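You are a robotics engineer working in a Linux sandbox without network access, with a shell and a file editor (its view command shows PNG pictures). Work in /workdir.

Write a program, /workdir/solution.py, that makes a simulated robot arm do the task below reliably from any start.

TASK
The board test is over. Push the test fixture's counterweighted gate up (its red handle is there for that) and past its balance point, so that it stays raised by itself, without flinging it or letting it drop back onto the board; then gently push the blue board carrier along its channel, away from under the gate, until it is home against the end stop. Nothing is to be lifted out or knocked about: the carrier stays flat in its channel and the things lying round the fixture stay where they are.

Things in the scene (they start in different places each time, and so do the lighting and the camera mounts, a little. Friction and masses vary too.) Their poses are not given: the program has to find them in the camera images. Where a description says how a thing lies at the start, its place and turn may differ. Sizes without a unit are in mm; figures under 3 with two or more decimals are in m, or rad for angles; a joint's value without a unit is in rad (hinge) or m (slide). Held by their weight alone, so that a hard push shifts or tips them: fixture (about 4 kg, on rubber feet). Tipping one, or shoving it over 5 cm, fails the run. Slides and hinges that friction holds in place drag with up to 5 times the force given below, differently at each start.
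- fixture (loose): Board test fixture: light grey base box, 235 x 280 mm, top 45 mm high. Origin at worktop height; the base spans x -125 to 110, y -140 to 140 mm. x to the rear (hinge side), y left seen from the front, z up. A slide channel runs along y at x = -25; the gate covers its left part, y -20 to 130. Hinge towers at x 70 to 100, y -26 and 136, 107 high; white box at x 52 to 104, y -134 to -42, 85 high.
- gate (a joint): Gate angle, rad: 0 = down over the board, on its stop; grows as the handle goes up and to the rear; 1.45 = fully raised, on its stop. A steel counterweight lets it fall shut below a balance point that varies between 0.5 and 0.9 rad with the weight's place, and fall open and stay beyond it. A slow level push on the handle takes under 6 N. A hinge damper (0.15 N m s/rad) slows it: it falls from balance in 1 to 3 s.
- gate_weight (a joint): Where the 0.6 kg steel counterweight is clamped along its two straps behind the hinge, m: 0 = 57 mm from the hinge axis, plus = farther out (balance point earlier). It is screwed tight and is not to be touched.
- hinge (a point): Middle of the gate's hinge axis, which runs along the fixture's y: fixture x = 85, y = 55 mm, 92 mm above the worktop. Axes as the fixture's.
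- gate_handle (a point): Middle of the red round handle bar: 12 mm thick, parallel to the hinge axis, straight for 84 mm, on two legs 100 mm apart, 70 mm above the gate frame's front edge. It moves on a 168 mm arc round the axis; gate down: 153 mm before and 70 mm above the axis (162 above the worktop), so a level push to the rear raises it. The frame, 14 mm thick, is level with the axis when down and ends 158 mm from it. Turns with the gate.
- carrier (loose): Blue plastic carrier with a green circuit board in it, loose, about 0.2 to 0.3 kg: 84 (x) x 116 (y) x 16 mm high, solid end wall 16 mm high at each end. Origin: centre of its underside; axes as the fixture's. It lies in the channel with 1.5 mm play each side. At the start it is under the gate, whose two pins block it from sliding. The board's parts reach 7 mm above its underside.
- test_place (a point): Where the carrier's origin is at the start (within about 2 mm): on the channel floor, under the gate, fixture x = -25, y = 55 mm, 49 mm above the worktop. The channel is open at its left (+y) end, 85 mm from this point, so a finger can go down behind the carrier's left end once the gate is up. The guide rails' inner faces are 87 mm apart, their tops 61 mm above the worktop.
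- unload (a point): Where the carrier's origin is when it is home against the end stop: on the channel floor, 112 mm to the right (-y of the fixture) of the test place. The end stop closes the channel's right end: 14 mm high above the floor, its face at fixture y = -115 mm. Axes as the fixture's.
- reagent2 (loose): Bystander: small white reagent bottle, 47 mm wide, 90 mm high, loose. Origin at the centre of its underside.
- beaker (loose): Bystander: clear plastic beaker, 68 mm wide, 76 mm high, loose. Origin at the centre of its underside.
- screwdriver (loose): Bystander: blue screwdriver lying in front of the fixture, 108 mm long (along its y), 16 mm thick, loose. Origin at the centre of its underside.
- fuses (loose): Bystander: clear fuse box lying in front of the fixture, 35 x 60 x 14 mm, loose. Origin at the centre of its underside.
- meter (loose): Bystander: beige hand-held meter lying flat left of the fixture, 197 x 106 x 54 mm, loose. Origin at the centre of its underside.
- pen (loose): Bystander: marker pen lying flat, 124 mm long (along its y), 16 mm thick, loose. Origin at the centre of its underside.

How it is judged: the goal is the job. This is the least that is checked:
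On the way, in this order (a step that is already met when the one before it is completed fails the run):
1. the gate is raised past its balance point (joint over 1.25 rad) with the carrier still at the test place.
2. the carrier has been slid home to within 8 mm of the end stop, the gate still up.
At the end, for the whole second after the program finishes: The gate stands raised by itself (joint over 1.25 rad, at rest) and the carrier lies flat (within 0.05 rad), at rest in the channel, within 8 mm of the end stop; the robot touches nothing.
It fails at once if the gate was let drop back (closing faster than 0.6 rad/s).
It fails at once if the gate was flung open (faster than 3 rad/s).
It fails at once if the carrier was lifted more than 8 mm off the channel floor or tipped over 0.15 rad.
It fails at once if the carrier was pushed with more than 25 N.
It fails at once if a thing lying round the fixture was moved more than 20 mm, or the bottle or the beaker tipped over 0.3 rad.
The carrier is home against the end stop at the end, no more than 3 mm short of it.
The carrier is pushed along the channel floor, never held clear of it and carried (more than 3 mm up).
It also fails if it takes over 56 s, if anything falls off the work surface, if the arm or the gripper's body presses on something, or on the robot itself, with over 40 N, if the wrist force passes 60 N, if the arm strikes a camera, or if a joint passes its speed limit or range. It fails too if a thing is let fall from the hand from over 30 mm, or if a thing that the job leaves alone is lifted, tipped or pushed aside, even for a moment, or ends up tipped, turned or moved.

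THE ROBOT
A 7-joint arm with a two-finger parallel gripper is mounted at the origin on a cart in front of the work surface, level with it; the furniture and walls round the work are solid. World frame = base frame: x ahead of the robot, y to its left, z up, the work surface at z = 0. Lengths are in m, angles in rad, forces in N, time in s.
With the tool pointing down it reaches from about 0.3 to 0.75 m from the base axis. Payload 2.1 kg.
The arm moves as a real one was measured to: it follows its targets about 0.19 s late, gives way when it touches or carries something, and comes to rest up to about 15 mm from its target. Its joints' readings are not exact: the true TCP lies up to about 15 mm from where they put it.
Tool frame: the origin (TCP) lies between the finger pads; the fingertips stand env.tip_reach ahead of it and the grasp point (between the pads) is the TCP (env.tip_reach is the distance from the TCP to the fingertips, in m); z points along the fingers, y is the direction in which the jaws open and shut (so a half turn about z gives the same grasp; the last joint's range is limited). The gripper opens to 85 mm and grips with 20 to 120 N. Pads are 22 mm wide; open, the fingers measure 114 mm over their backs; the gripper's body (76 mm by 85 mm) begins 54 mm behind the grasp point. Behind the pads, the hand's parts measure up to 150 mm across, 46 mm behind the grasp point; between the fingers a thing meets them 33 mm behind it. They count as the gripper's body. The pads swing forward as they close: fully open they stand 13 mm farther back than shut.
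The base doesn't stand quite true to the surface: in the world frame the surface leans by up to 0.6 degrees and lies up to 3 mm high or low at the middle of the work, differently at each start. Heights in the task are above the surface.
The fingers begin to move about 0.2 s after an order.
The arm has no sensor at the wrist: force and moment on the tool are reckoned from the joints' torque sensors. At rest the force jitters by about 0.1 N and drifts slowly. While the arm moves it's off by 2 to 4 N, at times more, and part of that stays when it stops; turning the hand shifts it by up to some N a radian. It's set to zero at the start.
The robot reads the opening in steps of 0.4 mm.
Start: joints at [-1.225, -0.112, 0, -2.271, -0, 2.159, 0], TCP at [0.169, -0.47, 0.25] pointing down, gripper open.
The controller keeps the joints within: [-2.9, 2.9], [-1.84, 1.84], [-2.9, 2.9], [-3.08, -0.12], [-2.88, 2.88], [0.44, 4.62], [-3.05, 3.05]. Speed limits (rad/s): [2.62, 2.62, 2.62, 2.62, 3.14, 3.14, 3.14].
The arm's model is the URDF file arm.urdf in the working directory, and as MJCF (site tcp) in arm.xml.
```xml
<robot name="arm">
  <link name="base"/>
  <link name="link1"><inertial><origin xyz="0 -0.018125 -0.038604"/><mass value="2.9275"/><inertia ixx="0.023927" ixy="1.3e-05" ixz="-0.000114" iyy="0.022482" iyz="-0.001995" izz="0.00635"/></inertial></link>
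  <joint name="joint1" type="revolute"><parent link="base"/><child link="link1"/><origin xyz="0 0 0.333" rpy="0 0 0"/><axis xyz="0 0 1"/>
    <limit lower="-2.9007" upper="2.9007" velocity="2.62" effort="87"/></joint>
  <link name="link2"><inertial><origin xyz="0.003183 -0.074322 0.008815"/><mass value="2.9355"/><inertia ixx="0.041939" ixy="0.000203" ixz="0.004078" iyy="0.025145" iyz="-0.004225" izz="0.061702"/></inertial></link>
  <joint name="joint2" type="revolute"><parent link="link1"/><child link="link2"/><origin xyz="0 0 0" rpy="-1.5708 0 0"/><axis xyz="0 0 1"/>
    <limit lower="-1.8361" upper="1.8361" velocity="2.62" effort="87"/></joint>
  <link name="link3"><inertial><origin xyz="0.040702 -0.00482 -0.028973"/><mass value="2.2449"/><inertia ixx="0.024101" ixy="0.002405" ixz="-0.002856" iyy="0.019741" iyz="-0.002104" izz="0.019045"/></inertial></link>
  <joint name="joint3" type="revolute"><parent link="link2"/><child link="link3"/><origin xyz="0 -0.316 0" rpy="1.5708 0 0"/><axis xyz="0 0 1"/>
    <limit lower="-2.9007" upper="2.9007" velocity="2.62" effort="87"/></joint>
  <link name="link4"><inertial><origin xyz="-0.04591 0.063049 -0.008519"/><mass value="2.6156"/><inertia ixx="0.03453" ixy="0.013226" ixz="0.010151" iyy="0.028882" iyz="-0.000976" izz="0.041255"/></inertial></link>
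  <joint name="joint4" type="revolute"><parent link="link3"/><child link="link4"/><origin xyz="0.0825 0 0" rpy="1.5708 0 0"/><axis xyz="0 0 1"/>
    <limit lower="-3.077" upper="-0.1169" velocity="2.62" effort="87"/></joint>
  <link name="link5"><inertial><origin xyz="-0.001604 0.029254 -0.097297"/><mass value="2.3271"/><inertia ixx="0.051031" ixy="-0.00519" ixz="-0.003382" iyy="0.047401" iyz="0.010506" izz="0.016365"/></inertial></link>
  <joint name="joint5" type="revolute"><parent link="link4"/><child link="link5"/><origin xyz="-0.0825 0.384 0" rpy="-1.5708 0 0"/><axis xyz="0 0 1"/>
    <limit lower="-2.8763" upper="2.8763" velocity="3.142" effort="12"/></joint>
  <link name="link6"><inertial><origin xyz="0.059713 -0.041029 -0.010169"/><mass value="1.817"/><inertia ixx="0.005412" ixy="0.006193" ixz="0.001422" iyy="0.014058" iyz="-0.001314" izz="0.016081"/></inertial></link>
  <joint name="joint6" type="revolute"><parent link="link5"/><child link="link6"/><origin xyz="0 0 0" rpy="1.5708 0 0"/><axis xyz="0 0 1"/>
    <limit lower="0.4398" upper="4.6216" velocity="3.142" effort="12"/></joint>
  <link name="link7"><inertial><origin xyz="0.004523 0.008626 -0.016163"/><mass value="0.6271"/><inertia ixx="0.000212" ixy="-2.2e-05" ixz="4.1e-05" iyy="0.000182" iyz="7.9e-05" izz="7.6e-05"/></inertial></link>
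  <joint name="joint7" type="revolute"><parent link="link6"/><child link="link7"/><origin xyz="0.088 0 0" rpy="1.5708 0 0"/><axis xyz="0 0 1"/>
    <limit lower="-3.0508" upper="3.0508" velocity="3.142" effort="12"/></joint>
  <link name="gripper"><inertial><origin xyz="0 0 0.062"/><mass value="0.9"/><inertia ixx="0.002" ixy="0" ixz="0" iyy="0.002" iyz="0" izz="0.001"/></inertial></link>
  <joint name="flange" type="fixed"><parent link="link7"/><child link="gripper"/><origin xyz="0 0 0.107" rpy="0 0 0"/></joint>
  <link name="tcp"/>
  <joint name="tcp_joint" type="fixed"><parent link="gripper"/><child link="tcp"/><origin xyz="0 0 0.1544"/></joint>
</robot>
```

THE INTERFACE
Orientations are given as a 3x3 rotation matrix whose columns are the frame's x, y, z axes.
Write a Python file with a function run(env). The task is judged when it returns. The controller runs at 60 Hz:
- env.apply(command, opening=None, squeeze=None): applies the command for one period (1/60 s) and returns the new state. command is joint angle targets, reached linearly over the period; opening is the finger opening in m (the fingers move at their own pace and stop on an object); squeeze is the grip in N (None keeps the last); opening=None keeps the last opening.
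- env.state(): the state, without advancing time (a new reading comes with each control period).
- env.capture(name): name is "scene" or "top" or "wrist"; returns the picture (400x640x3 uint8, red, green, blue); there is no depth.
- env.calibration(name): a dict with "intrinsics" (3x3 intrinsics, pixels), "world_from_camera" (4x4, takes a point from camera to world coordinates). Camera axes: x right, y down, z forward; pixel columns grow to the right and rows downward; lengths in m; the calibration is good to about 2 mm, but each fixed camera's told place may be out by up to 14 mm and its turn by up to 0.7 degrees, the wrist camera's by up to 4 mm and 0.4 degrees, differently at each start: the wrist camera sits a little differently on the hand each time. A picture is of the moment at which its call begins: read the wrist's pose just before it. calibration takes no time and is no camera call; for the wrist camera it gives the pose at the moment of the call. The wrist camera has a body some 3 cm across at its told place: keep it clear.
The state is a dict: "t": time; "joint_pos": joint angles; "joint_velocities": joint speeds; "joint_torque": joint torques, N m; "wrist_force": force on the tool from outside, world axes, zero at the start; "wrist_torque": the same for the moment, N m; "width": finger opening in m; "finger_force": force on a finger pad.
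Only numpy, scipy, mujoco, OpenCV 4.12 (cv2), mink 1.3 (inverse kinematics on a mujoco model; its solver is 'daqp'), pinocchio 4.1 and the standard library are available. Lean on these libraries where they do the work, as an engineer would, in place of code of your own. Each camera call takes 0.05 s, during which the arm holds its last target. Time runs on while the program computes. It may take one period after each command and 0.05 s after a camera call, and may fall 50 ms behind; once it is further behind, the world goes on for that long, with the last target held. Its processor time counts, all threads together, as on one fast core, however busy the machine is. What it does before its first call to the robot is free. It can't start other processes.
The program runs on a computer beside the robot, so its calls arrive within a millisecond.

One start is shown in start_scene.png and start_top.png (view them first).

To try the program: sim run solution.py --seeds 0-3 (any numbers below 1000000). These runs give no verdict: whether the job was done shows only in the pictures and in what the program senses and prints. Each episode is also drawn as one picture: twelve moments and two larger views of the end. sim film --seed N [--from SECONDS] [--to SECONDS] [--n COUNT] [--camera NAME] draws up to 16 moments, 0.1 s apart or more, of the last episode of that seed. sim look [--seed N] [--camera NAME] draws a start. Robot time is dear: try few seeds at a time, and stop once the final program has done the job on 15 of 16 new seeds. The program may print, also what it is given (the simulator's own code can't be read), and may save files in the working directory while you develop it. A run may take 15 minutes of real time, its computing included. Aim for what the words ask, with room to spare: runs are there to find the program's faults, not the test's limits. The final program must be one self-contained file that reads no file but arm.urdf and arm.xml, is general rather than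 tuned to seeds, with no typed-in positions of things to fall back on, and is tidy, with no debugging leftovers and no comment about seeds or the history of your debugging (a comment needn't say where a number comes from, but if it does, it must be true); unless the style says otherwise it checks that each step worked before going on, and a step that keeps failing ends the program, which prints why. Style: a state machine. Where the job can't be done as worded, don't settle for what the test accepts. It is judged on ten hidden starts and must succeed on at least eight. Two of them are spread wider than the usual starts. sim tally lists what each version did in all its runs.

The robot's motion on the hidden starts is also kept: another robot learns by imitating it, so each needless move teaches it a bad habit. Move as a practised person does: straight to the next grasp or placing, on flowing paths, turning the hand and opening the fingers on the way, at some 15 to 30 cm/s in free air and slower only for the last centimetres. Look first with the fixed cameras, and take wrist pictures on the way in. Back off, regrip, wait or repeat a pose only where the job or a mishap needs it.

View /workdir/start_scene.png

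View /workdir/start_top.png

```bash
cd /workdir; ls -la; cat arm.xml; sim --help; nproc
```

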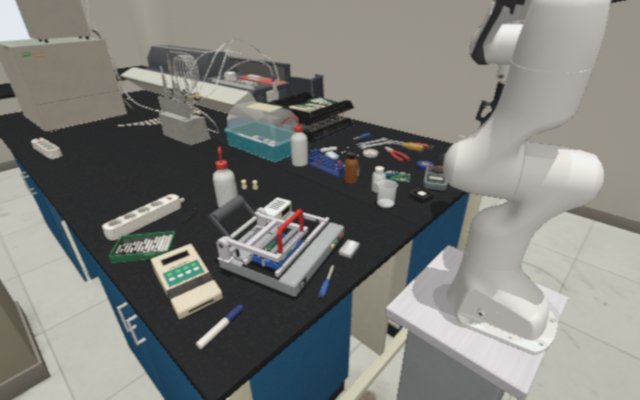

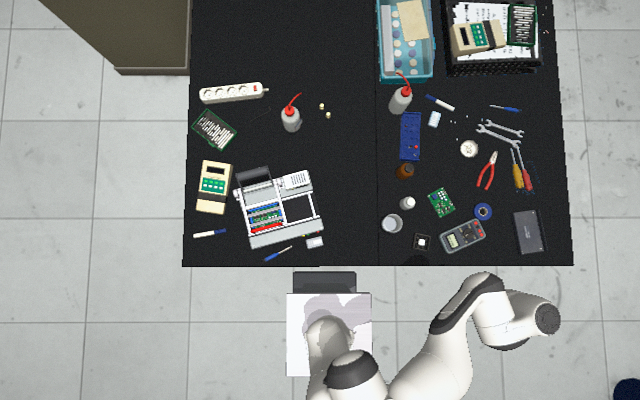

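```text
total 748
drwxr-xr-x  3 agent agent   4096 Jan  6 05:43 .
drwxr-xr-x 23 root  root    4096 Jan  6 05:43 ..
-rw-r--r--  1 agent agent   3548 Jan  1  1970 arm.urdf
-rw-r--r--  1 agent agent   2519 Jan  1  1970 arm.xml
drwxr-xr-x  2 agent agent   4096 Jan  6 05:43 pics
-rw-r--r--  1 agent agent 305252 Jan  1  1970 start_scene.png
-rw-r--r--  1 agent agent 434659 Jan  1  1970 start_top.png
<mujoco model="arm">
  <compiler angle="radian" eulerseq="XYZ"/>
  <worldbody>
    <body name="link1" pos="0 0 0.333" euler="0 0 0">
      <joint name="joint1" axis="0 0 1" range="-2.9007 2.9007" armature="0.186"/>
      <inertial pos="0 -0.018125 -0.038604" mass="2.9275" fullinertia="0.023927 0.022482 0.00635 1.3e-05 -0.000114 -0.001995"/>
      <body name="link2" pos="0 0 0" euler="-1.5708 0 0">
        <joint name="joint2" axis="0 0 1" range="-1.8361 1.8361" armature="0.12"/>
        <inertial pos="0.003183 -0.074322 0.008815" mass="2.9355" fullinertia="0.041939 0.025145 0.061702 0.000203 0.004078 -0.004225"/>
        <body name="link3" pos="0 -0.316 0" euler="1.5708 0 0">
          <joint name="joint3" axis="0 0 1" range="-2.9007 2.9007" armature="0.113"/>
          <inertial pos="0.040702 -0.00482 -0.028973" mass="2.2449" fullinertia="0.024101 0.019741 0.019045 0.002405 -0.002856 -0.002104"/>
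          <body name="link4" pos="0.0825 0 0" euler="1.5708 0 0">
            <joint name="joint4" axis="0 0 1" range="-3.077 -0.1169" armature="0.0824"/>
            <inertial pos="-0.04591 0.063049 -0.008519" mass="2.6156" fullinertia="0.03453 0.028882 0.041255 0.013226 0.010151 -0.000976"/>
            <body name="link5" pos="-0.0825 0.384 0" euler="-1.5708 0 0">
              <joint name="joint5" axis="0 0 1" range="-2.8763 2.8763" armature="0.0737"/>
              <inertial pos="-0.001604 0.029254 -0.097297" mass="2.3271" fullinertia="0.051031 0.047401 0.016365 -0.00519 -0.003382 0.010506"/>
              <body name="link6" pos="0 0 0" euler="1.5708 0 0">
                <joint name="joint6" axis="0 0 1" range="0.4398 4.6216" armature="0.0347"/>
                <inertial pos="0.059713 -0.041029 -0.010169" mass="1.817" fullinertia="0.005412 0.014058 0.016081 0.006193 0.001422 -0.001314"/>
                <body name="link7" pos="0.088 0 0" euler="1.5708 0 0">
                  <joint name="joint7" axis="0 0 1" range="-3.0508 3.0508" armature="0.0344"/>
                  <inertial pos="0.004523 0.008626 -0.016163" mass="0.6271" fullinertia="0.000212 0.000182 7.6e-05 -2.2e-05 4.1e-05 7.9e-05"/>
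                  <body name="gripper" pos="0 0 0.107" euler="0 0 0">
                    <inertial pos="0 0 0.062" mass="0.9" diaginertia="0.002 0.002 0.001"/>
                    <site name="tcp" pos="0 0 0.1544"/>
                  </body>
                </body>
              </body>
            </body>
          </body>
        </body>
      </body>
    </body>
  </worldbody>
</mujoco>usage: sim [-h] {run,look,film,tally} ...

positional arguments:
  {run,look,film,tally}

options:
  -h, --help            show this help message and exit
4
```

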